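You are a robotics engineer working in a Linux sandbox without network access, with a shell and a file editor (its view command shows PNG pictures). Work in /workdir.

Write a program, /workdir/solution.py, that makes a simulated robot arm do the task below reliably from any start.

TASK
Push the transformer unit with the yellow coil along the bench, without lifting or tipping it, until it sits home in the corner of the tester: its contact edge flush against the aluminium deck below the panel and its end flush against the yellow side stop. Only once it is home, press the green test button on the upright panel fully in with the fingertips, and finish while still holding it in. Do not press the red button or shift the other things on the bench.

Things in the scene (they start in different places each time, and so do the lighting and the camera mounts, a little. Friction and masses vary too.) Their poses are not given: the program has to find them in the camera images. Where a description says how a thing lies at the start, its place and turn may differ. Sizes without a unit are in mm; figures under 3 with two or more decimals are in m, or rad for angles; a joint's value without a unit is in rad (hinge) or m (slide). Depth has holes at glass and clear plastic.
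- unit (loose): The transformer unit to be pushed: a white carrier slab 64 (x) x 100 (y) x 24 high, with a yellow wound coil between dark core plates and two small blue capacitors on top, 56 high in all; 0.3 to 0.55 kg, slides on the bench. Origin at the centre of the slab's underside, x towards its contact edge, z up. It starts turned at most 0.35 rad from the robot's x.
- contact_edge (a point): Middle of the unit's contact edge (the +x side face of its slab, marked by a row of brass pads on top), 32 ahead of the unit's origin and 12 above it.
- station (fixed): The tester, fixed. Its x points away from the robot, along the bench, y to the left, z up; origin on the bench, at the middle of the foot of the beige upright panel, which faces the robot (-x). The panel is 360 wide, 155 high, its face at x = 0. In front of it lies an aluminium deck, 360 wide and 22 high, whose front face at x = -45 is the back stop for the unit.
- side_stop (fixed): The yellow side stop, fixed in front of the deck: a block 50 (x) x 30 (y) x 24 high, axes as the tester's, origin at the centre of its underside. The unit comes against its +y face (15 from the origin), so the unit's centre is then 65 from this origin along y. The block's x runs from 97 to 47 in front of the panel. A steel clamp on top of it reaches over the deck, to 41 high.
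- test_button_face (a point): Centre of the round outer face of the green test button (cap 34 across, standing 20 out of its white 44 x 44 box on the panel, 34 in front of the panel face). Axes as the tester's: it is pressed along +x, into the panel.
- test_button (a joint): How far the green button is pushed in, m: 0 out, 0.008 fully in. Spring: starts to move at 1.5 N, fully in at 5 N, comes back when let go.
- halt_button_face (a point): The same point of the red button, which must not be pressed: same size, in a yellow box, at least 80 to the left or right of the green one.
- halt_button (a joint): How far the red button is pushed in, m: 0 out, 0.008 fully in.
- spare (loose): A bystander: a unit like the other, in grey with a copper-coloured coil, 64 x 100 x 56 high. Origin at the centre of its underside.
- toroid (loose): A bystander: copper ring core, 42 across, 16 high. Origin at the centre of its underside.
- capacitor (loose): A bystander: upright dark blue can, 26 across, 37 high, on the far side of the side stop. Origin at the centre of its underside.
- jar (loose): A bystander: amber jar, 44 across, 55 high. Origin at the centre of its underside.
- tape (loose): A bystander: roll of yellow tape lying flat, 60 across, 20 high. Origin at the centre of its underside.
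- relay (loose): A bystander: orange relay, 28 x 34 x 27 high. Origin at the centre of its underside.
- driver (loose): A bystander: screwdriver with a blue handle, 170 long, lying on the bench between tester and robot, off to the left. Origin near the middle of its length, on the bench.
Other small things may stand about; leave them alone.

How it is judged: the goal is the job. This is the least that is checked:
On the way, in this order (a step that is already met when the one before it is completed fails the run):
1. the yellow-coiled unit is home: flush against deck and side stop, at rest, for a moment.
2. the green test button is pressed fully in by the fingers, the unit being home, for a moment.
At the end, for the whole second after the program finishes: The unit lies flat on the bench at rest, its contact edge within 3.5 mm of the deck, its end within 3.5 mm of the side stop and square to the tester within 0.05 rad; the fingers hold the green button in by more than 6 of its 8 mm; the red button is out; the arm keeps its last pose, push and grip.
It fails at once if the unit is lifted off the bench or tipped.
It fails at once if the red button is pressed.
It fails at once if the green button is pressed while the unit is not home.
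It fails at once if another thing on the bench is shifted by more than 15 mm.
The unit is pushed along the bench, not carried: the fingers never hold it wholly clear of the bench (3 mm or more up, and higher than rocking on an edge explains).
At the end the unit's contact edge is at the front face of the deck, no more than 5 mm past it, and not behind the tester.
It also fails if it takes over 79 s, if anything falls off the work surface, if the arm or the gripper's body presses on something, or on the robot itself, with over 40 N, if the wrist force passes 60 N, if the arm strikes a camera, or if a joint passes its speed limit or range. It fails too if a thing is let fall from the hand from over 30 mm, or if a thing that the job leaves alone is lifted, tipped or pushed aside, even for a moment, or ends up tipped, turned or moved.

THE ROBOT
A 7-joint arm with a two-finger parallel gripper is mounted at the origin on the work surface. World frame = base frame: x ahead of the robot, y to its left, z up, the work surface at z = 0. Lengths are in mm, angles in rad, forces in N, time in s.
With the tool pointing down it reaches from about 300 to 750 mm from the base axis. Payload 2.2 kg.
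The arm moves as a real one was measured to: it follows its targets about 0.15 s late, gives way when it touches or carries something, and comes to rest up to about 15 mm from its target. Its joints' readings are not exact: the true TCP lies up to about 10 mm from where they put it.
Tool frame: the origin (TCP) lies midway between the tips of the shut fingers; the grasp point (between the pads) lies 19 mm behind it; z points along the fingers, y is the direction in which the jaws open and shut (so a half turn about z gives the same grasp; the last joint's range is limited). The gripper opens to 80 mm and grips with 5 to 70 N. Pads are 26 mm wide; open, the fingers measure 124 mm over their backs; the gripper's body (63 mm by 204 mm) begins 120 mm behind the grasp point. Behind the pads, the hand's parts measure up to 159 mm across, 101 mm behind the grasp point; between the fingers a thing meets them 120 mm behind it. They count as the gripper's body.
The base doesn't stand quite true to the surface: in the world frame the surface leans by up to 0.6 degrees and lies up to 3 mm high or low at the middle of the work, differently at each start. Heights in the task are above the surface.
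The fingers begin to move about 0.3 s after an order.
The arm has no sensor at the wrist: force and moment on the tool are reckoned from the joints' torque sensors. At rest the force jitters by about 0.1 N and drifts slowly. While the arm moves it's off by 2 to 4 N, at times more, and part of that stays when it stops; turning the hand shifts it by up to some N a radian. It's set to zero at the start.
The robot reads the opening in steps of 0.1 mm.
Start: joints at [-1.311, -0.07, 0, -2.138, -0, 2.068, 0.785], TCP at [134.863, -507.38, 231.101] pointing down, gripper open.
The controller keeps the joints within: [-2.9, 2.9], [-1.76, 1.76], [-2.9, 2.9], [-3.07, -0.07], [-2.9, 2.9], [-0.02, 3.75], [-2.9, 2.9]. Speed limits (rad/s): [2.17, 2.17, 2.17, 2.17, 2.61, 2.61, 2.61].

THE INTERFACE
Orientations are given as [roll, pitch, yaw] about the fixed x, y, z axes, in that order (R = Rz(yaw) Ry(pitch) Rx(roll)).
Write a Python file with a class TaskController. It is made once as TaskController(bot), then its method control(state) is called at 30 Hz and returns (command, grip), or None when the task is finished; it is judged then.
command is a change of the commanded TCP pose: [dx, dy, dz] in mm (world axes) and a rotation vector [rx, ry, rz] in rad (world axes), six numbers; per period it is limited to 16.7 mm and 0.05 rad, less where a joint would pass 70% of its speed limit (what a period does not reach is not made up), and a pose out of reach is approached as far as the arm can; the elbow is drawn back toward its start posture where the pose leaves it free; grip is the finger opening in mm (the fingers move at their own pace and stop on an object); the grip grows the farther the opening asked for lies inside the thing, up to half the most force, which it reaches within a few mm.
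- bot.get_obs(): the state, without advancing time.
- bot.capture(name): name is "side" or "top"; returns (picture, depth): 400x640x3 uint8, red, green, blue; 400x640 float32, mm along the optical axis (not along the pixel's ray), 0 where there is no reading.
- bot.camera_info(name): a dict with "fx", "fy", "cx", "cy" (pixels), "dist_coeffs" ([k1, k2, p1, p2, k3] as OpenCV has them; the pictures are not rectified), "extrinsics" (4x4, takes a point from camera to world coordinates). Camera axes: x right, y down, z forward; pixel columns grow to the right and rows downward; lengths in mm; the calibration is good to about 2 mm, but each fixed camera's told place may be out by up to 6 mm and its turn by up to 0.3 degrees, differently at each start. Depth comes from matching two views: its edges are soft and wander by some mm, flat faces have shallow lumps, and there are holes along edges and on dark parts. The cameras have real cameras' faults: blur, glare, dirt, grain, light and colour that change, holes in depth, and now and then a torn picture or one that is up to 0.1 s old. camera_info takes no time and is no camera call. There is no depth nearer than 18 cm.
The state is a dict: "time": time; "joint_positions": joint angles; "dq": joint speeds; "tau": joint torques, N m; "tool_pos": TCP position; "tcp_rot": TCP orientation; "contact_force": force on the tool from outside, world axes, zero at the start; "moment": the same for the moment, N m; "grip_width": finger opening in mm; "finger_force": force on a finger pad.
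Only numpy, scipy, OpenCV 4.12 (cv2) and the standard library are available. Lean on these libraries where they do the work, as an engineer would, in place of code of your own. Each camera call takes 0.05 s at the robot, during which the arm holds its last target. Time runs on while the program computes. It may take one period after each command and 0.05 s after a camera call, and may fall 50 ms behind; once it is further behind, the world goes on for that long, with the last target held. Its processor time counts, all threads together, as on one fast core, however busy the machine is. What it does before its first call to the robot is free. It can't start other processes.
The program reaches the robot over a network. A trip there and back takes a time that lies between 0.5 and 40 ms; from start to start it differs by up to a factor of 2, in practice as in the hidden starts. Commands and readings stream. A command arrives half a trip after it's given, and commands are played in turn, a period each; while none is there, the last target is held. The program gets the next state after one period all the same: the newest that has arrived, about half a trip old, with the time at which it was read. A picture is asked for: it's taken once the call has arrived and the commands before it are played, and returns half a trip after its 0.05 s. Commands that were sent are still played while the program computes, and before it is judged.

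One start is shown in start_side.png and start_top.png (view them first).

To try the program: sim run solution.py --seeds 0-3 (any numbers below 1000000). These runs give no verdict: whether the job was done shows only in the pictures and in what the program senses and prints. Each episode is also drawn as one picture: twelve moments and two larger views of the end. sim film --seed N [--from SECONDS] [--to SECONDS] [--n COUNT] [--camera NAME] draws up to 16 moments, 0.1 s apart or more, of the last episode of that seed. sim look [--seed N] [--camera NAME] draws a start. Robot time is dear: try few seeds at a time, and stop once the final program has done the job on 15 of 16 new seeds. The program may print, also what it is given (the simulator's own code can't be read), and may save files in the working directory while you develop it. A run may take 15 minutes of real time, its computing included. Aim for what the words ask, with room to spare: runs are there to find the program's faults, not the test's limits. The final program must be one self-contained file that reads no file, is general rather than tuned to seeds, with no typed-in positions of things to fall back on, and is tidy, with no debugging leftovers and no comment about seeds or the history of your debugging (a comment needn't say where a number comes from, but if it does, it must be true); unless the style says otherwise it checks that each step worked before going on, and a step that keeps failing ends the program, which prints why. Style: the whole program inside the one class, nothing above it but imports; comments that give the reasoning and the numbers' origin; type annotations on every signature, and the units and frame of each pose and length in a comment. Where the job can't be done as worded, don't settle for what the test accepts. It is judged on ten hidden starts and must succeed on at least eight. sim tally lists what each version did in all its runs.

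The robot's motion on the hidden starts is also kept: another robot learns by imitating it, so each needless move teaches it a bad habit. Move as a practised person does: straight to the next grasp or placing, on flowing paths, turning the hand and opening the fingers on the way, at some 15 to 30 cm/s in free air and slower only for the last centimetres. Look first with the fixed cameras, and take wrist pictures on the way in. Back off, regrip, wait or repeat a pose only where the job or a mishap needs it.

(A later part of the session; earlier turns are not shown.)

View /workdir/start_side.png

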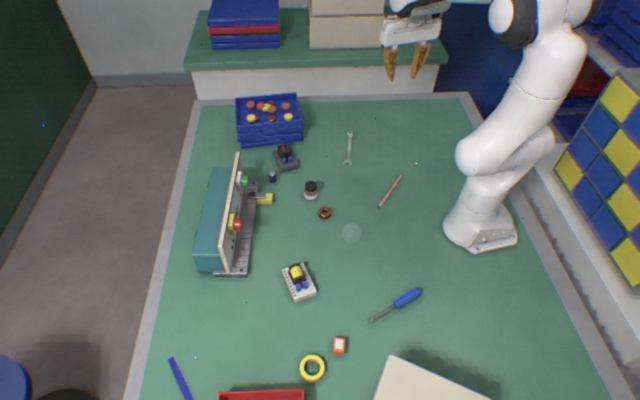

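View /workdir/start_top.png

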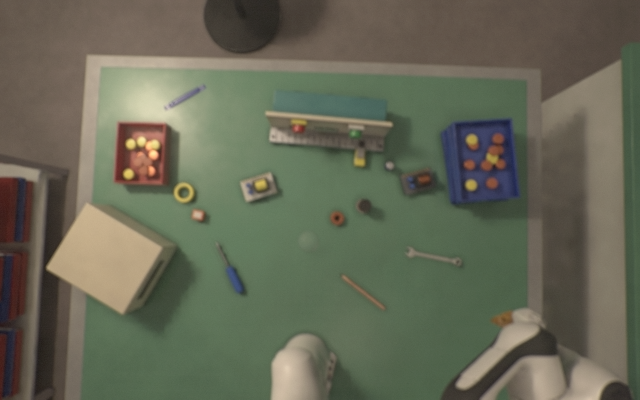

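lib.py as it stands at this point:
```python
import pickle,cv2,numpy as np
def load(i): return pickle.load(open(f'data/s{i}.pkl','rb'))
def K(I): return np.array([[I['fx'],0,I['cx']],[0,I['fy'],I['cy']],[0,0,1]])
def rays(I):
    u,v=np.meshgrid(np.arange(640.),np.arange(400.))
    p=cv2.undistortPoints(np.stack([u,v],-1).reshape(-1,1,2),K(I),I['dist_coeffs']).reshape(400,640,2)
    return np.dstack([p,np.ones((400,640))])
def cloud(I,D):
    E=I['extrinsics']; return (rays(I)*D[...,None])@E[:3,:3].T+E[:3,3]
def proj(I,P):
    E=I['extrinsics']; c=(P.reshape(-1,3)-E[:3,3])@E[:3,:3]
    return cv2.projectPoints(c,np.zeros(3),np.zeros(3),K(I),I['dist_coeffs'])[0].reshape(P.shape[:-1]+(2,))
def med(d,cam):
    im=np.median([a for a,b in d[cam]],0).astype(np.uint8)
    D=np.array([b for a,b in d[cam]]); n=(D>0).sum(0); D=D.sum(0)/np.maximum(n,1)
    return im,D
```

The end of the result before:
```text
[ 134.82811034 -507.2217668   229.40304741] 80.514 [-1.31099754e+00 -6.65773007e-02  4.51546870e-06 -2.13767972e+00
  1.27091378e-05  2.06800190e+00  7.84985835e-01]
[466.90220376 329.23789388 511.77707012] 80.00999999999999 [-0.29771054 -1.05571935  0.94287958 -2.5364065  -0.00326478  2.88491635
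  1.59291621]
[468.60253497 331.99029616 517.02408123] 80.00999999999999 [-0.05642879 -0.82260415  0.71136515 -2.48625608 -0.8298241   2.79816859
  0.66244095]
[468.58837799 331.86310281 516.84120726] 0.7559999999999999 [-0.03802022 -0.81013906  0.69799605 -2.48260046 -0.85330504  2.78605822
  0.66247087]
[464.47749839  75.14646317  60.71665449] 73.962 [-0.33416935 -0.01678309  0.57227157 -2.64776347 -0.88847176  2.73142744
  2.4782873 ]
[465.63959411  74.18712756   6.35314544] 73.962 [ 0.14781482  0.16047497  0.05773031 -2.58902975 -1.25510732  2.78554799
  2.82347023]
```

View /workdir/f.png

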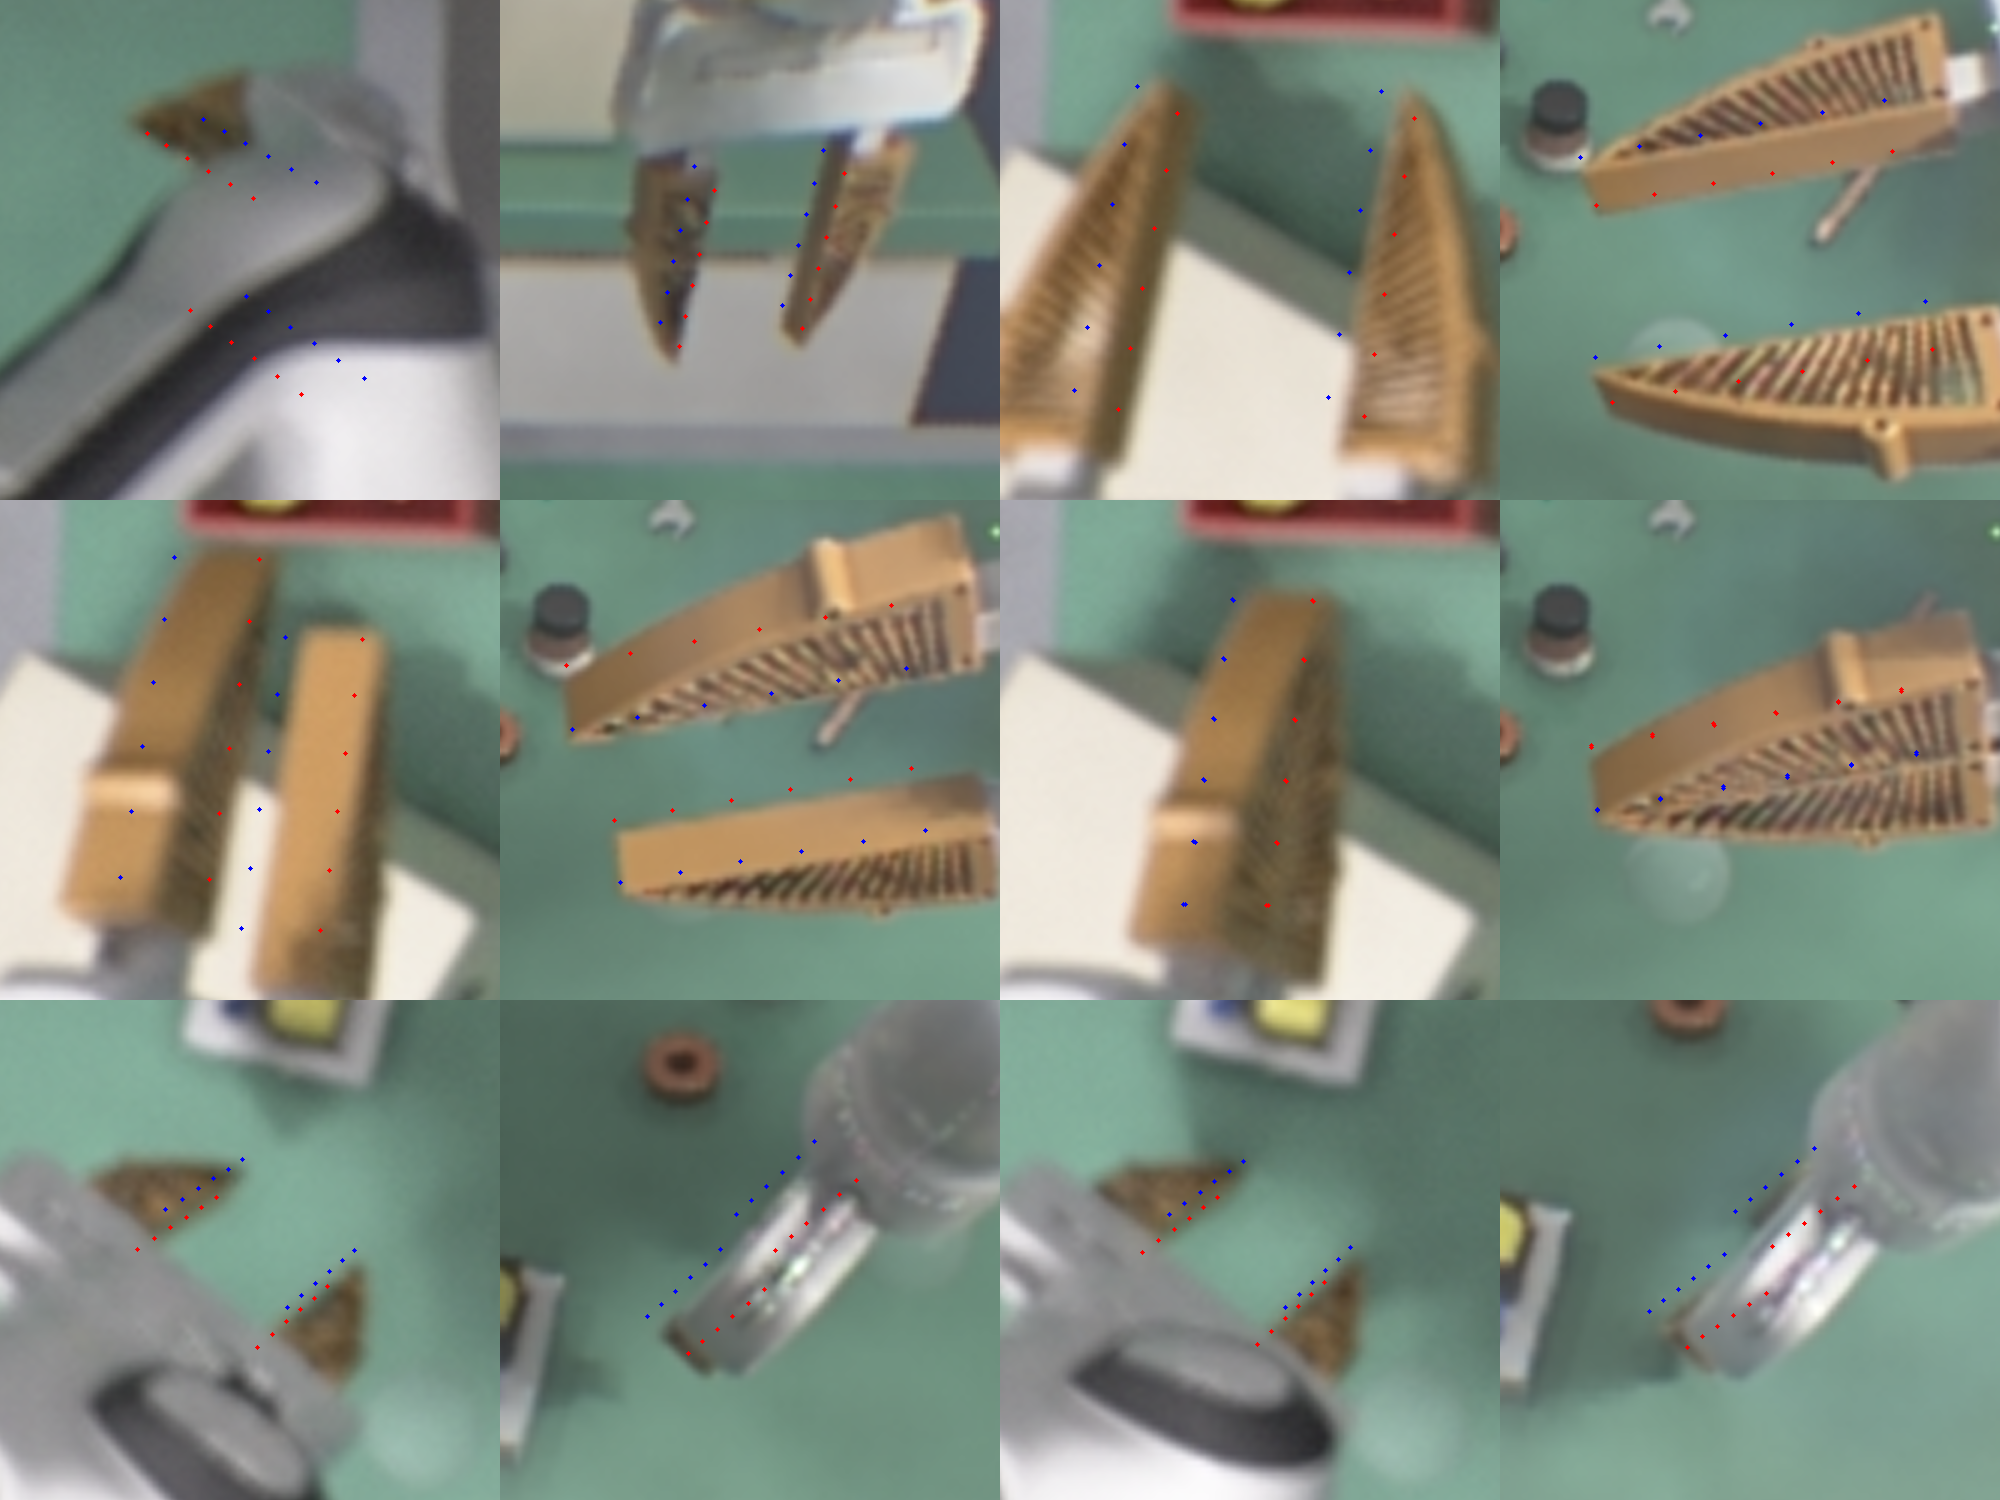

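```bash
cd /workdir; cat > v5.py <<'E'
from lib import *
def crop(i,cam,c,s,w=640,h=560):
    im,D=med(load(i),cam)
    M=np.array([[s,0,w/2-s*c[0]],[0,s,h/2-s*c[1]]],float)
    return cv2.warpAffine(im[...,::-1].copy(),M,(w,h),flags=cv2.INTER_LANCZOS4)
a=np.hstack([crop(3,'side',(294,283),11),crop(3,'top',(268,186),12),crop(7,'side',(289,295),11)])
b=np.hstack([crop(3,'side',(225,200),4.3),crop(3,'top',(352,120),4.6),crop(3,'side',(245,182),11)])
c=np.hstack([crop(1,'side',(272,195),4.3),crop(1,'top',(362,170),10),crop(0,'side',(265,240),9)])
cv2.imwrite('f.png',np.vstack([a,b,c]))
E
python3 v5.py
```

View /workdir/f.png

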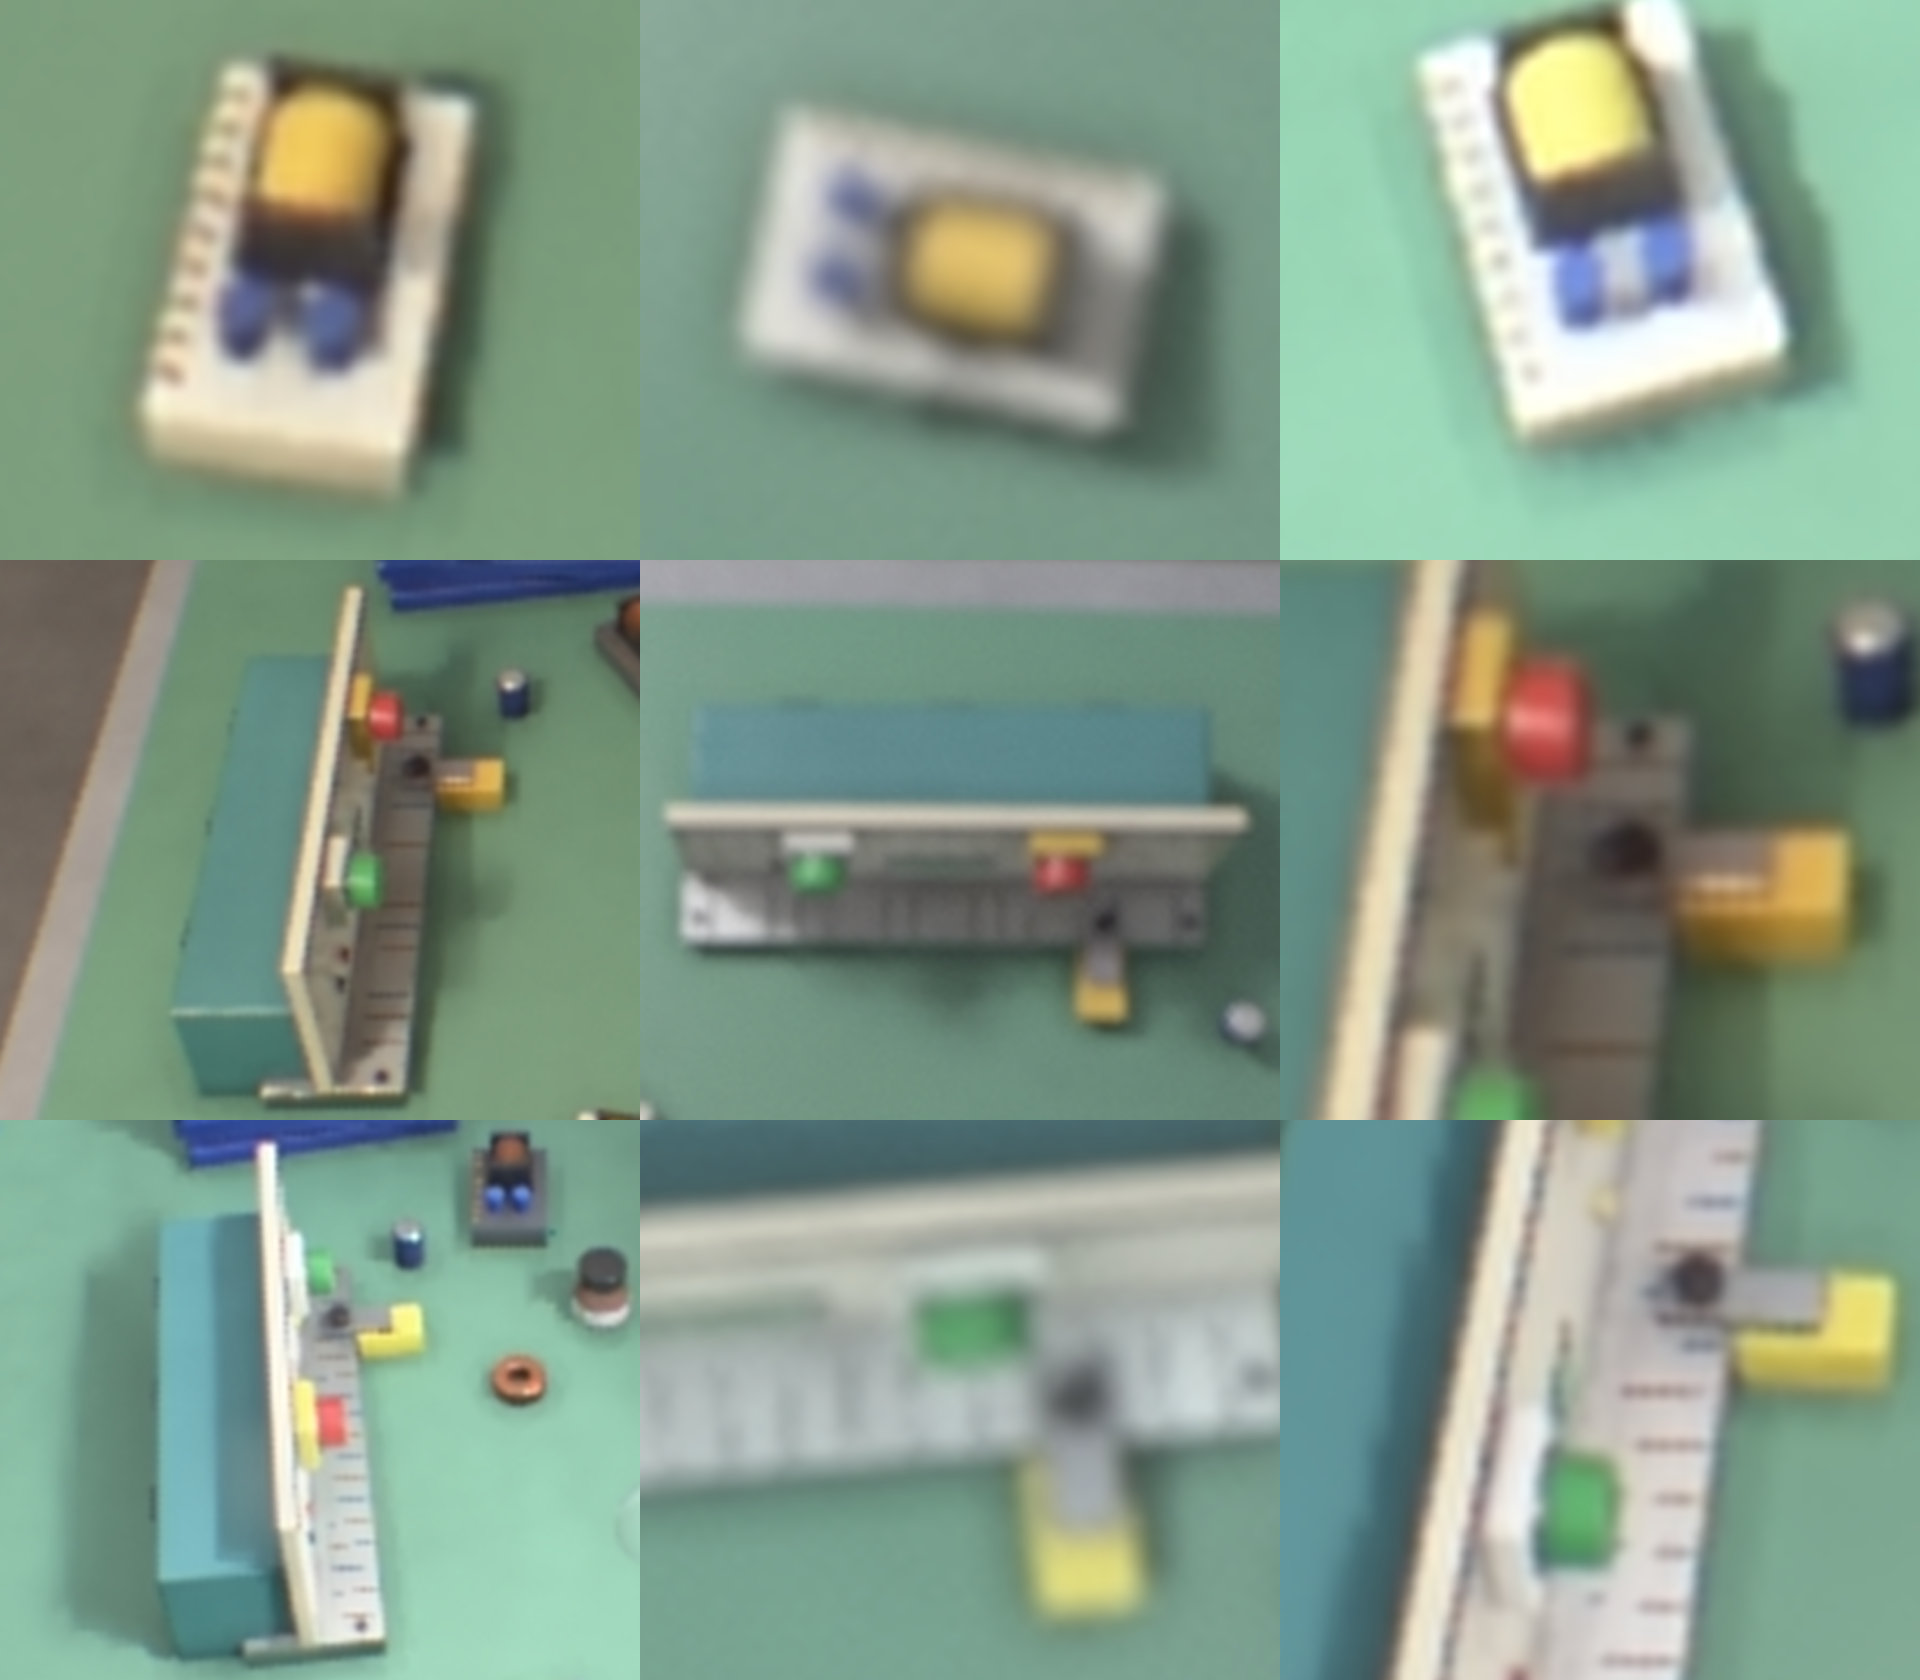

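```bash
cd /workdir; cat > per.py <<'E'
import numpy as np, cv2, time
from scipy.spatial.transform import Rotation
from lib import load
FACES=[(0,1,3,2),(4,6,7,5),(0,4,5,1),(2,3,7,6),(1,5,7,3)]
NORM=np.array([[-1,0,0],[1,0,0],[0,-1,0],[0,1,0],[0,0,1.]])
def planar(p):
    T=np.eye(4); c,s=np.cos(p[2]),np.sin(p[2]); T[:2,:2]=[[c,-s],[s,c]]; T[:2,3]=p[:2]; return T
def ap(T,P): return P@T[:3,:3].T+T[:3,3]
class V:
    def __init__(s,I,shots):
        s.K=np.array([[I['fx'],0,I['cx']],[0,I['fy'],I['cy']],[0,0,1]]); s.dist=np.array(I['dist_coeffs']); s.T=np.array(I['extrinsics'])
        u,v=np.meshgrid(np.arange(640.),np.arange(400.))
        s.rays=np.dstack([cv2.undistortPoints(np.stack([u,v],-1).reshape(-1,1,2),s.K,s.dist).reshape(400,640,2),np.ones((400,640))]).astype(np.float32)
        s.im=np.median([a for a,b in shots],0).astype(np.float32); s.D=np.median([b for a,b in shots],0)
    def cloud(s): return ap(s.T,s.rays*s.D[...,None])
    def proj(s,P): return cv2.projectPoints(ap(np.linalg.inv(s.T),P.reshape(-1,3)),np.zeros(3),np.zeros(3),s.K,s.dist)[0].reshape(P.shape[:-1]+(2,))
def level(v):
    P=v.cloud()[::3,::3].reshape(-1,3); P=P[(P[:,0]>250)&(P[:,0]<800)&(abs(P[:,1])<400)&(abs(P[:,2])<25)]
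    A=np.c_[P[:,:2]-[550,0],np.ones(len(P))]; c=np.array([0,0,np.median(P[:,2])])
    for t in (10,6,5):
        m=abs(A@c-P[:,2])<t; c=np.linalg.lstsq(A[m],P[m,2],rcond=None)[0]
    v.T=np.linalg.inv(bench(c))@v.T; return c
def bench(c):
    T=np.eye(4); T[:3,:3]=Rotation.from_rotvec([c[1],-c[0],0]).as_matrix(); T[:3,3]=[550,0,c[2]]-T[:3,:3]@[550,0,0]; return T
def corners(b):
    b=np.array(b,float).reshape(-1,3,2); i=np.array([[x,y,z] for x in(0,1) for y in(0,1) for z in (0,1)])
    return b[:,np.arange(3),i]
def cover(v,C,pose,x0,y0,w,h,sig):
    T=planar(pose); W=ap(T,C); uv=v.proj(W); eye=ap(np.linalg.inv(T),v.T[:3,3])
    S=4; lab=np.zeros((h*S,w*S),np.uint8); q=np.round(((uv-[x0,y0]+.5)*S-.5)*16).astype(np.int32)
    for i in range(len(C)):
        for j,f in enumerate(FACES):
            if NORM[j]@(eye-C[i,f[0]])>0: cv2.fillConvexPoly(lab,q[i,list(f)],1+i*5+j,8,4)
    return lab
def fit(v,boxes,pose,around=None,free=(0,1,2),it=8,sig=1.1,lw=.35,dbg=None):
    C=corners(boxes); pose=np.array(pose,float); free=list(free)
    A=C if around is None else corners([around])
    for k in range(it):
        uv=v.proj(ap(planar(pose),A)).reshape(-1,2); x0,y0=np.maximum(uv.min(0).astype(int)-7,0); x1,y1=np.minimum(uv.max(0).astype(int)+8,[640,400]); w,h=x1-x0,y1-y0
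        m=np.zeros((h,w),np.uint8); cv2.fillConvexPoly(m,cv2.convexHull(np.round(uv-[x0,y0]).astype(np.int32)),1); m=cv2.dilate(m,np.ones((9,9),np.uint8))>0
        I=v.im[y0:y1,x0:x1][m]; n=1+5*len(C)
        lab=cover(v,C,pose,x0,y0,w,h,sig)
        pix=(np.arange(h*4)[:,None]//4*w+np.arange(w*4)//4)*n
        cv=cv2.GaussianBlur((np.bincount((pix+lab).ravel(),minlength=h*w*n)/16).astype(np.float32).reshape(h,w,n),(0,0),sig)[m]
        col=np.linalg.solve(cv.T@cv+.05*np.eye(n),cv.T@I+.05*I.mean(0)).astype(np.float32)
        b=col[0]/np.linalg.norm(col[0]); M=np.eye(3)-(1-lw)*np.outer(b,b)
        def paint(l): return cv2.GaussianBlur(cv2.resize(col[l],(w,h),interpolation=cv2.INTER_AREA),(0,0),sig)
        im0=paint(lab); r=(I-im0[m])@M
        rad=np.linalg.norm(np.ptp(A.reshape(-1,3),axis=0)[:2])/2
        steps=np.diag([1.5,1.5,1.5/rad])[free]
        J=np.stack([((paint(cover(v,C,pose+d,x0,y0,w,h,sig))-paint(cover(v,C,pose-d,x0,y0,w,h,sig)))[m]/2)@M for d in steps],-1)
        e=np.linalg.norm(r,axis=1); wt=1/(1+(e/(3*np.median(e)))**2)
        Jw=(J*wt[:,None,None]).reshape(-1,len(free)); d=np.linalg.solve(Jw.T@J.reshape(-1,len(free)),Jw.T@r.ravel())
        pose+=np.clip(d*1.3,-3,3)@steps
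        if abs(d).max()<.08: break
    score=1-(e**2).sum()/(((I-I.mean(0))@M)**2).sum()
    if dbg is not None: dbg.append((v.im[y0:y1,x0:x1],im0))
    return pose,score
UNIT=[(-32,32,-50,50,0,24),(-19,19,-32,16,24,50),(-15,15,-25,9,50,54),(-17,-5,20,32,24,40),(5,17,20,32,24,40)]
TESTER=[(-45,50,-180,180,0,22),(12,95,-172,172,22,100),(0,12,-180,180,22,155)]
STOP=[(27,72,-60,60,0,22),(-25,25,-15,15,0,24),(-8,55,-10,10,24,28),(35,51,-8,8,28,41)]
def coarse_tester(v):
    P=v.cloud(); m=(v.D>0)&(P[...,2]>130)&(P[...,2]<175)&(P[...,0]>400)&(abs(P[...,1])<500)
    n,l=cv2.connectedComponents(cv2.morphologyEx(m.astype(np.uint8),cv2.MORPH_CLOSE,np.ones((5,5))))
    best=None
    for i in range(1,n):
        Q=P[(l==i)&m][:,:2].astype(np.float32)
        if len(Q)<150: continue
        d=cv2.fitLine(Q,cv2.DIST_HUBER,0,.01,.01).ravel(); yaw=np.arctan(-d[0]/d[1]); L=Q@planar([0,0,yaw])[:2,:2]
        lo,hi=np.percentile(L,[1,99],axis=0); err=abs(hi[1]-lo[1]-355)+max(0,hi[0]-lo[0]-50)
        if best is None or err<best[0]: best=(err,np.r_[planar([0,0,yaw])[:2,:2]@[np.median(L[:,0])-5,(lo[1]+hi[1])/2],yaw])
    return best
def yellow(im): return (np.minimum(im[...,0],im[...,1])-im[...,2])/(im.max(-1)+20)
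def blob(m,wt=None):
    n,l,st,c=cv2.connectedComponentsWithStats(m.astype(np.uint8)); 
    return l==1+np.argmax(st[1:,4])
def scene(d,dbg=None):
    vs={c:V(d[c+'_info'],d[c][:3]) for c in('top','side')}; out={}
    for c,v in vs.items(): out[c+'pl']=level(v)
    e,S0=coarse_tester(vs['top']); out['e']=e; out['S0']=S0
    for c,v in vs.items():
        S,sc=fit(v,TESTER,S0,dbg=dbg); out[c+'S']=S; out[c+'Ssc']=sc; v.T=np.linalg.inv(planar(S))@v.T
    v=vs['top']; P=v.cloud(); x,y,z=P.transpose(2,0,1)
    sy=np.median(y[(x>-95)&(x<-60)&(abs(y)<185)&(z>12)&(z<36)&(yellow(v.im)>.2)&(v.im[...,0]>.85*v.im[...,1])&(v.im[...,1]>.7*v.im[...,0])&(y<0)])
    for c,v in vs.items():
        p,sc=fit(v,STOP,[-72,sy,0],around=(-25,20,-15,15,0,24),free=(0,1),dbg=dbg); out[c+'stop']=p[:2]; out[c+'stsc']=sc
    v=vs['top']
    m=(x>-400)&(x<200)&(abs(y-100)<400)&(z>40)&(z<66)&(yellow(v.im)>.15)&(v.im[...,1]>.72*v.im[...,0])&(v.im[...,0]>.85*v.im[...,1])
    n,l,st,cen=cv2.connectedComponentsWithStats(m.astype(np.uint8)); best=(1e9,)
    for i in range(1,n):
        if st[i,4]<25: continue
        c=P[l==i].mean(0); near=(np.hypot(x-c[0],y-c[1])<75)&(v.D>0); Q=P[near]
        for yaw in np.arange(-1.5,1.55,.1):
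            R=planar([0,0,yaw])[:2,:2]; o=c[:2]+R@[0,8]; L=(Q[:,:2]-o)@R; H=np.zeros(len(Q))
            for b in UNIT: H[(L[:,0]>b[0])&(L[:,0]<b[1])&(L[:,1]>b[2])&(L[:,1]<b[3])]=b[5]
            best=min(best,(np.minimum(abs(H-Q[:,2]),20).mean(),*o,yaw))
    out['U0']=np.array(best)
    for c,v in vs.items():
        out[c+'U'],out[c+'Usc']=fit(v,UNIT,best[1:],dbg=dbg)
    return vs,out
if __name__=='__main__':
    np.set_printoptions(precision=2,suppress=True,linewidth=220)
    import pickle; R=[]
    for i in range(32):
        dbg=[]; t=time.time(); vs,o=scene(load(i),dbg); R.append((vs,o))
        print(i,'%.2f'%(time.time()-t),'e%.0f'%o['e'],o['topS'],o['S0']-o['topS'],o['sideS']-o['topS'],'stop',o['topstop'],o['sidestop']-o['topstop'],'U',o['topU'],'%.1f'%o['U0'][0],o['U0'][1:]-o['topU'],o['sideU']-o['topU'],np.array([o[c+k] for k in('Ssc','stsc','Usc') for c in('top','side')]))
        if i in(0,3,11):
            img=np.zeros((1100,1900,3),np.uint8); X=0
            for k,(a,b) in enumerate(dbg):
                s=3.3 if k<2 else 6
                t=cv2.resize(np.clip(np.vstack([a,b]),0,255).astype(np.uint8)[...,::-1],None,fx=s,fy=s,interpolation=cv2.INTER_CUBIC)[:1100,:1900-X]; img[:t.shape[0],X:X+t.shape[1]]=t; X+=t.shape[1]
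            cv2.imwrite(f'fit{i}.png',img)
    pickle.dump(R,open('/tmp/R.pkl','wb'))
E
python3 per.py
```

View /workdir/fit0.png

```text
0 0.43 e13 [637.06  83.92  -0.08] [-3.98 -2.44 -0.01] [-9.21  0.61  0.  ] stop [-71.49 -78.63] [-0.87  2.52] U [-192.02   70.01    0.54] 4.8 [-0.36 -1.3  -0.04] [2.32 2.47 0.  ] [0.77 0.73 0.82 0.94 0.85 0.88]
1 0.31 e15 [613.83 -72.25   0.07] [-2.7  -1.3   0.02] [  2.29 -12.99  -0.  ] stop [ -72.31 -110.56] [-0.43 -2.89] U [-152.08  287.9     0.19] 4.6 [ 0.36 -0.59  0.01] [ 1.93  0.55 -0.  ] [0.75 0.68 0.87 0.94 0.82 0.85]
2 0.32 e10 [672.04 -77.26  -0.07] [-4.84 -1.31 -0.  ] [ 3.98 -0.83  0.01] stop [-71.82 -91.87] [-2.02 -0.27] U [-257.1   248.63    0.32] 4.5 [-0.18 -0.74 -0.02] [0.37 3.4  0.01] [0.72 0.68 0.87 0.94 0.81 0.9 ]
3 0.36 e16 [712.05 -84.76   0.01] [-5.11 -1.13  0.01] [-1.09  2.06  0.  ] stop [ -72.2  -111.16] [-2.21 -0.24] U [-187.65  251.92   -0.19] 4.9 [-1.67 -0.94 -0.01] [-0.12  2.87 -0.  ] [0.64 0.68 0.82 0.87 0.81 0.89]
4 0.36 e17 [ 694.41 -105.84   -0.07] [-4.11  0.81 -0.01] [5.98 2.65 0.01] stop [ -72.1  -112.92] [-0.39 -1.58] U [-121.74  300.43    0.12] 4.8 [ 2.2  -1.06 -0.02] [ 1.19 -0.52 -0.02] [0.79 0.73 0.91 0.89 0.89 0.85]
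5 0.30 e12 [672.79 119.35  -0.04] [-3.82 -0.63 -0.  ] [-0.14  2.49  0.01] stop [ -71.53 -114.93] [-1.09  1.9 ] U [-243.23  136.69   -0.03] 4.5 [ 2.46 -0.24 -0.07] [ 1.82  2.62 -0.02] [0.71 0.73 0.83 0.93 0.8  0.85]
6 0.41 e9 [ 704.29 -106.69   -0.02] [-4.63 -1.32  0.  ] [ 1.55  6.66 -0.  ] stop [-72.58 -97.31] [-0.27  2.22] U [-96.78 244.15  -0.62] 4.7 [-1.1  -2.03  0.02] [ 1.69  1.52 -0.02] [0.76 0.73 0.89 0.92 0.86 0.87]
7 0.34 e12 [651.05 -67.73  -0.04] [-4.9  -1.23  0.  ] [1.8  5.52 0.  ] stop [-71.84 -79.78] [0.08 3.22] U [-124.86  280.75    0.28] 4.7 [ 0.72 -3.92  0.02] [ 3.04 -0.34  0.01] [0.64 0.71 0.88 0.92 0.84 0.84]
8 0.32 e16 [690.77  30.11   0.04] [-5.   1.7  0. ] [-2.63 -0.37  0.  ] stop [ -72.   -110.15] [-1.21 -4.4 ] U [-152.47   35.02   -0.13] 4.5 [ 1.73 -1.63 -0.07] [-1.1  -3.32 -0.01] [0.76 0.7  0.92 0.89 0.89 0.88]
9 0.34 e20 [716.84  23.51   0.04] [-6.15 -3.09 -0.  ] [-6.46  2.75  0.01] stop [-72.14 -77.49] [-1.4   0.96] U [-129.78   82.97   -0.28] 4.5 [-1.92 -0.95 -0.02] [-0.02  1.41 -0.02] [0.76 0.77 0.79 0.93 0.83 0.89]
10 0.34 e22 [711.77 -84.66  -0.06] [-3.53  1.06  0.  ] [-0.71  9.29  0.01] stop [ -71.98 -130.84] [-0.1  -0.67] U [-142.27  154.92   -0.17] 4.6 [-0.78 -2.05  0.07] [-0.58  0.61 -0.01] [0.77 0.69 0.88 0.94 0.83 0.85]
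11 0.39 e15 [633.26 -98.54  -0.08] [-3.95  1.67  0.  ] [13.62 -4.51 -0.  ] stop [-74.2  -75.56] [ 0.46 -0.55] U [-225.89  355.01    0.31] 5.0 [ 3.24 -2.16 -0.11] [-0.53  2.18  0.02] [0.69 0.71 0.84 0.87 0.88 0.86]
12 0.32 e15 [691.73 -71.67  -0.05] [-3.02  3.26  0.  ] [1.71 3.67 0.01] stop [ -72.02 -120.68] [-1.6  -1.08] U [-158.44  198.06    0.69] 4.7 [ 0.8  -0.8   0.01] [ 1.03  2.18 -0.  ] [0.7  0.72 0.86 0.73 0.84 0.73]
13 0.34 e18 [657.23 -92.29  -0.04] [-5.1  -1.71  0.01] [-10.08  -0.08   0.01] stop [-72.62 -75.61] [-0.33  0.75] U [ -9.92 298.49  -0.24] 5.2 [-2.09 -0.36  0.04] [ 2.51  0.59 -0.01] [0.72 0.64 0.85 0.95 0.85 0.9 ]
14 0.37 e13 [586.47 -67.4    0.06] [-3.01 -0.18 -0.  ] [ 6.25 -3.63 -0.  ] stop [-71.54 -97.92] [-1.77 -2.56] U [ 79.56 275.09   0.06] 5.1 [-1.16 -2.26  0.04] [-1.77  0.1   0.01] [0.61 0.65 0.82 0.78 0.88 0.7 ]
15 0.29 e11 [621.86 -44.64  -0.07] [-2.77  2.95 -0.  ] [-5.12  4.57 -0.  ] stop [ -72.16 -126.12] [ 1.13 -1.28] U [-143.83  318.15    0.3 ] 4.7 [ 0.49 -0.41 -0.  ] [ 2.12 -0.51  0.01] [0.52 0.54 0.89 0.89 0.91 0.84]
16 0.42 e14 [695.1   53.5   -0.03] [-4.88  1.16  0.  ] [9.27 2.09 0.  ] stop [ -71.95 -137.33] [-1.59 -1.87] U [-253.48  228.38    0.24] 4.7 [ 1.06 -0.33 -0.04] [ 0.38 -0.01  0.01] [0.73 0.76 0.82 0.86 0.9  0.79]
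17 0.34 e9 [704.04  -4.24  -0.02] [-3.65 -0.78  0.  ] [ 5.1  -4.99  0.  ] stop [ -71.91 -114.57] [-0.19  0.05] U [-134.85   92.91    0.25] 5.5 [-2.72 -3.79 -0.05] [2.19 0.9  0.02] [0.74 0.71 0.87 0.95 0.84 0.93]
18 0.36 e15 [653.63 -48.86  -0.07] [-3.5   1.49  0.  ] [0.59 1.76 0.01] stop [ -72.38 -101.28] [-1.69 -1.27] U [-207.01   -4.88   -0.34] 4.6 [-0.98 -1.76  0.04] [-2.5   0.96 -0.01] [0.71 0.71 0.85 0.9  0.89 0.88]
19 0.40 e16 [725.01  -7.57  -0.07] [-3.76  2.36 -0.  ] [ 3.49 -4.18  0.  ] stop [-71.9  -87.93] [-2.62 -5.48] U [-132.03   24.34   -0.3 ] 4.6 [ 0.19 -1.51 -0.1 ] [-0.09 -2.3   0.01] [0.74 0.75 0.87 0.89 0.92 0.82]
20 0.34 e12 [609.65 -78.02   0.01] [-3.49  3.03 -0.01] [ 5.72  9.28 -0.  ] stop [ -72.43 -132.19] [ 0.66 -2.41] U [-185.11  260.92    0.17] 4.5 [ 2.18 -1.02  0.03] [ 2.14 -0.76 -0.03] [0.69 0.73 0.9  0.89 0.83 0.82]
21 0.39 e19 [722.41 -32.59  -0.07] [-3.81 -0.67  0.02] [-7.99 -8.28  0.  ] stop [-73.32 -71.19] [1.   1.23] U [-140.73   57.57   -0.26] 4.7 [-0.2  -1.37  0.06] [-1.99  2.26  0.02] [0.45 0.74 0.8  0.84 0.85 0.89]
22 0.34 e10 [714.33  10.16   0.02] [-4.55 -0.25 -0.  ] [-1.67 -0.18  0.01] stop [-72.32 -72.22] [-0.04  1.82] U [-248.56  195.86   -0.01] 4.5 [-1.44 -2.41 -0.09] [ 0.77 -0.9   0.01] [0.48 0.73 0.86 0.86 0.82 0.86]
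23 0.39 e21 [671.16 115.31  -0.07] [-3.03  6.4  -0.01] [-4.58  9.46  0.01] stop [-72.4  -77.39] [ 0.16 -3.11] U [-230.74  -33.28    0.07] 4.5 [-0.67 -1.43  0.03] [ 1.87 -4.09  0.02] [0.64 0.53 0.78 0.86 0.85 0.85]
24 0.40 e21 [ 693.15 -102.83    0.  ] [-4.6  -1.36 -0.  ] [  9.45 -18.17   0.  ] stop [ -72.07 -101.87] [-1.28  0.15] U [-191.66  150.67   -0.61] 4.5 [-0.06 -1.11  0.01] [-1.63  3.86  0.  ] [0.71 0.61 0.87 0.94 0.84 0.93]
25 0.36 e14 [657.06 -62.59  -0.02] [-2.82  5.56 -0.  ] [ 3.24  6.66 -0.  ] stop [ -73.15 -122.41] [ 1.42 -5.55] U [-126.66   98.3    -0.27] 4.5 [-0.61 -1.87 -0.03] [-0.69 -2.3  -0.01] [0.57 0.59 0.82 0.84 0.86 0.83]
26 0.42 e15 [680.79   5.48   0.03] [-4.01 -0.71 -0.01] [10.04  3.74  0.  ] stop [ -71.83 -101.71] [-3.17 -3.89] U [-218.74  155.95    0.49] 4.9 [ 0.49 -1.02  0.01] [ 4.25  0.23 -0.  ] [0.76 0.77 0.92 0.93 0.85 0.76]
27 0.36 e14 [685.68  86.3   -0.03] [-3.75  4.83  0.  ] [-8.1   5.51 -0.  ] stop [-72.05 -84.46] [-0.93 -1.06] U [-225.64  -74.11   -0.63] 4.5 [-2.63 -3.02  0.03] [-3.31 -1.93  0.  ] [0.72 0.71 0.89 0.9  0.75 0.83]
28 0.44 e17 [674.61 -27.68  -0.07] [-4.1   1.98 -0.  ] [ 1.27  2.65 -0.01] stop [ -73.63 -112.24] [ 1.97 -3.85] U [-238.55  166.58    0.6 ] 4.4 [-0.04 -1.11 -0.1 ] [-0.14 -0.28 -0.01] [0.61 0.52 0.8  0.8  0.85 0.82]
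29 0.34 e18 [681.99  -3.78  -0.04] [-5.06 -2.68 -0.01] [-1.88 -0.48 -0.  ] stop [ -71.12 -141.02] [-2.36  2.5 ] U [-217.94    9.84   -0.53] 4.4 [-1.84  1.02  0.03] [-1.94  2.99  0.01] [0.57 0.73 0.82 0.87 0.83 0.92]
30 0.40 e23 [693.23 -45.89   0.02] [-3.36  3.88 -0.01] [12.56 -1.4  -0.  ] stop [-71.29 -75.72] [-3.03 -2.86] U [-53.02 266.94   0.53] 5.3 [ 1.54 -0.44 -0.03] [-0.47  3.77 -0.01] [0.69 0.72 0.86 0.8  0.88 0.76]
31 0.41 e11 [689.27  14.12  -0.01] [-3.14  1.74  0.01] [-12.21   1.15   0.01] stop [ -72.22 -136.04] [-1.48 -2.11] U [-215.26   32.44   -0.39] 4.6 [ 0.7  -1.65 -0.01] [ 0.66  0.99 -0.01] [0.73 0.75 0.89 0.84 0.83 0.82]
```

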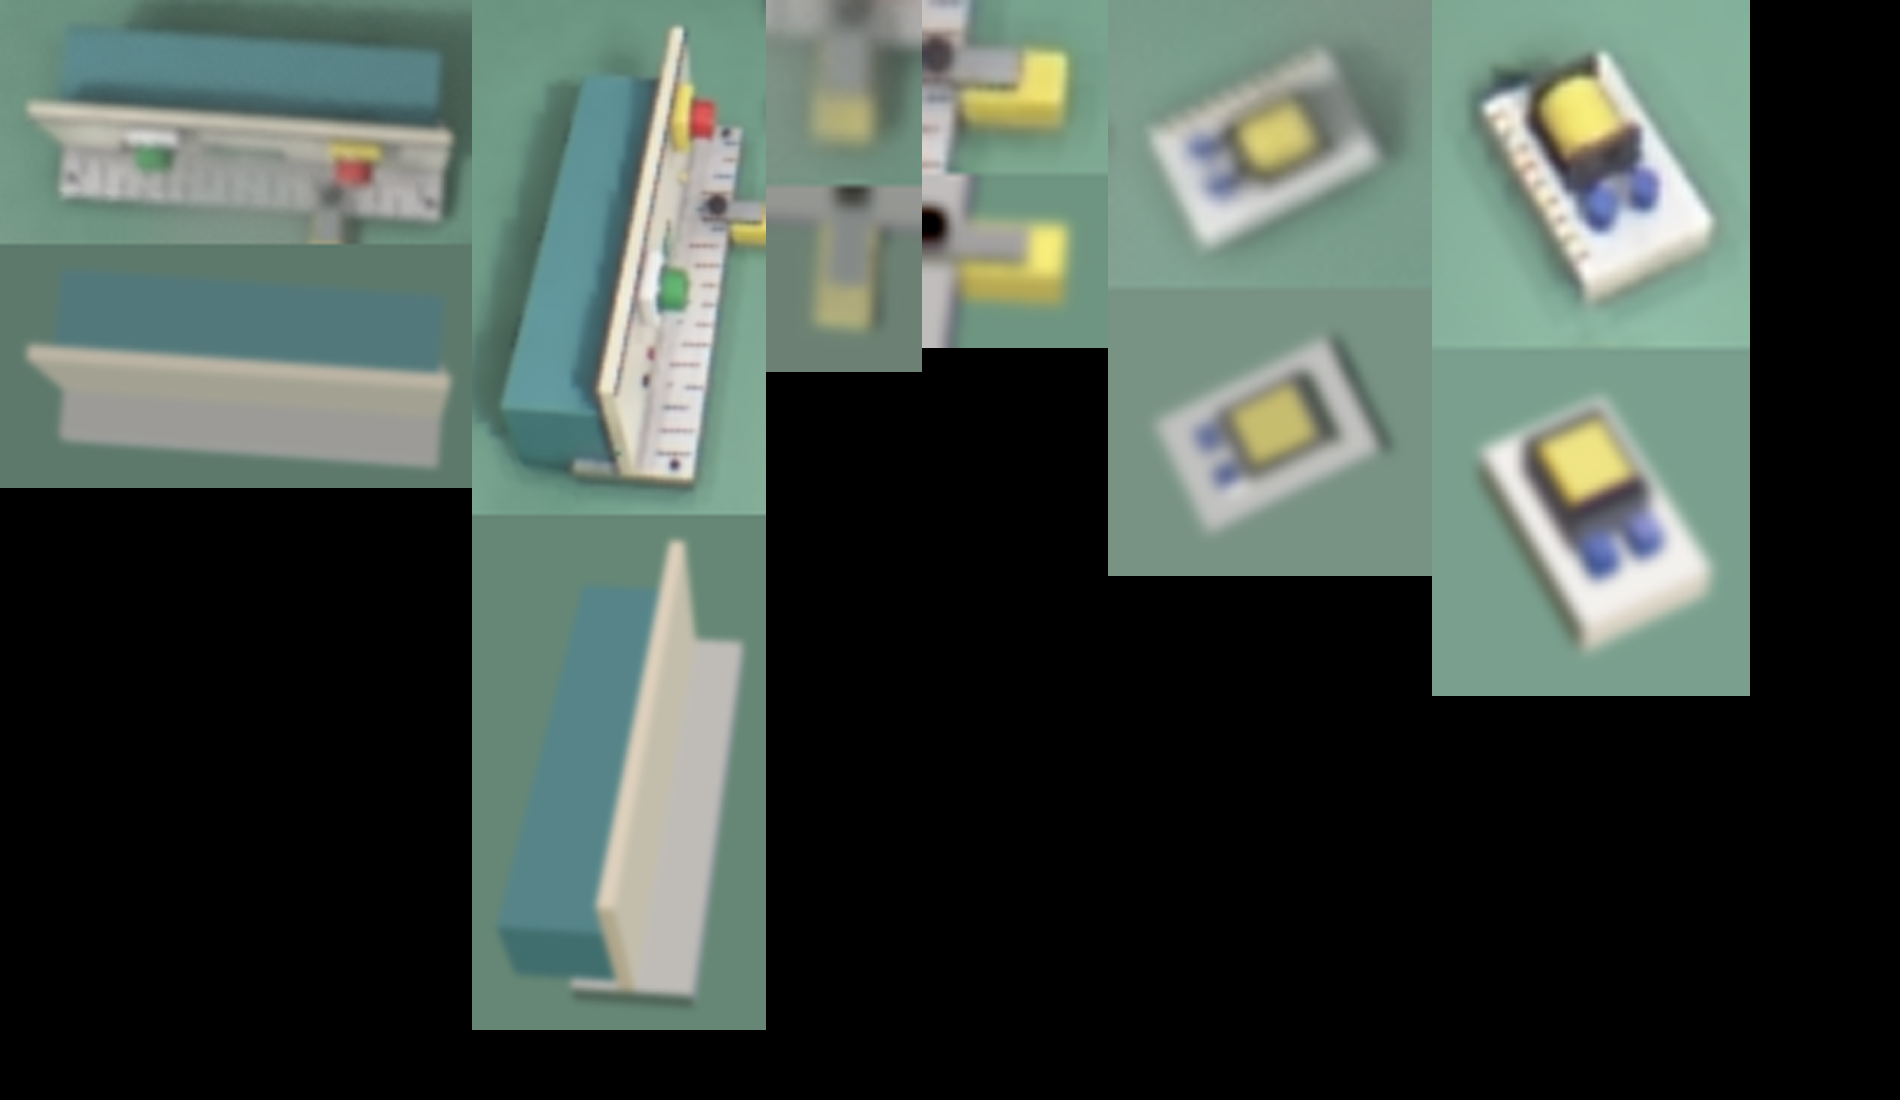

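```bash
cd /workdir; cat > tune.py <<'E'
from per import *
import per,pickle,sys
import __main__; __main__.V=V
cv2.setNumThreads(1)
R=pickle.load(open('/tmp/R.pkl','rb'))[:16]
which=sys.argv[1]
def unit(p): return [(-32,32,-50,50,0,24),(p[0],p[1],p[2],p[3],24,p[4]),(p[5],p[6],p[7],p[8],p[4],p[9]),(p[10]-p[12],p[10]+p[12],p[13]-p[12],p[13]+p[12],24,p[14]),(p[11]-p[12],p[11]+p[12],p[13]-p[12],p[13]+p[12],24,p[14])]
def tester(p): return [(-45,p[0],-180,180,0,22),(p[1],p[2],-p[3],p[3],22,p[4]),(0,p[1],-180,180,22,155)]
def stop(p): return [(27,72,-60,60,0,22),(-25,25,-15,15,0,24),(p[0],p[1],-p[2],p[2],24,p[3]),(p[4]-p[5],p[4]+p[5],-p[5],p[5],p[3],41)]
f,p={'u':(unit,[-19,19,-32,16,50,-15,15,-25,9,54,-11,11,6,26,40]),'t':(tester,[50,12,95,172,100]),'s':(stop,[-8,55,10,28,43,8])}[which]
def ev(p):
    s=[]
    for vs,o in R:
        for c,v in vs.items():
            if which=='u': s.append(fit(v,f(p),o[c+'U'],it=3,around=(-32,32,-50,50,0,50))[1])
            if which=='t': s.append(fit(v,f(p),[0,0,0],it=2,around=(-45,95,-180,180,0,150))[1])
            if which=='s': s.append(fit(v,f(p),[*o[c+'stop'],0],it=3,around=(-25,20,-15,15,0,24),free=(0,1))[1])
    return np.mean(s)
p=np.array(p,float); b=ev(p)
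for st in (3,2,1,1):
    for i in range(len(p)):
        for sg in (1,-1):
            while True:
                q=p.copy(); q[i]+=sg*st; e=ev(q)
                if e>b+1e-4: p,b=q,e
                else: break
    print(which,b,p,flush=True)
E
export OMP_NUM_THREADS=1 OPENBLAS_NUM_THREADS=1; for w in u t s; do timeout 900 python3 tune.py $w & done; wait
```

```text
s 0.9141518223473585 [-2. 55. 13. 31. 37.  8.]
s 0.9141518223473585 [-2. 55. 13. 31. 37.  8.]
s 0.9143972994319476 [-2. 55. 13. 32. 37.  8.]
s 0.9143972994319476 [-2. 55. 13. 32. 37.  8.]
t 0.6874111271102961 [ 50.  12.  95. 169. 100.]
u 0.8697756713677792 [-16.  19. -35.  19.  50. -12.  12. -25.   3.  57.  -8.  11.   9.  23.
  40.]
t 0.6875661463407436 [ 50.  12.  93. 169. 100.]
t 0.6875661463407436 [ 50.  12.  93. 169. 100.]
u 0.8734281474722692 [-18.  21. -37.  19.  48. -12.  12. -25.   3.  57.  -8.  11.   9.  25.
  40.]
t 0.6875661463407436 [ 50.  12.  93. 169. 100.]
u 0.8765261133538479 [-17.  21. -38.  20.  48. -12.  13. -25.   3.  57.  -9.  11.   8.  25.
  43.]
u 0.8773858241068628 [-17.  21. -38.  20.  47. -12.  13. -25.   3.  57.  -9.  12.   8.  25.
  43.]
```

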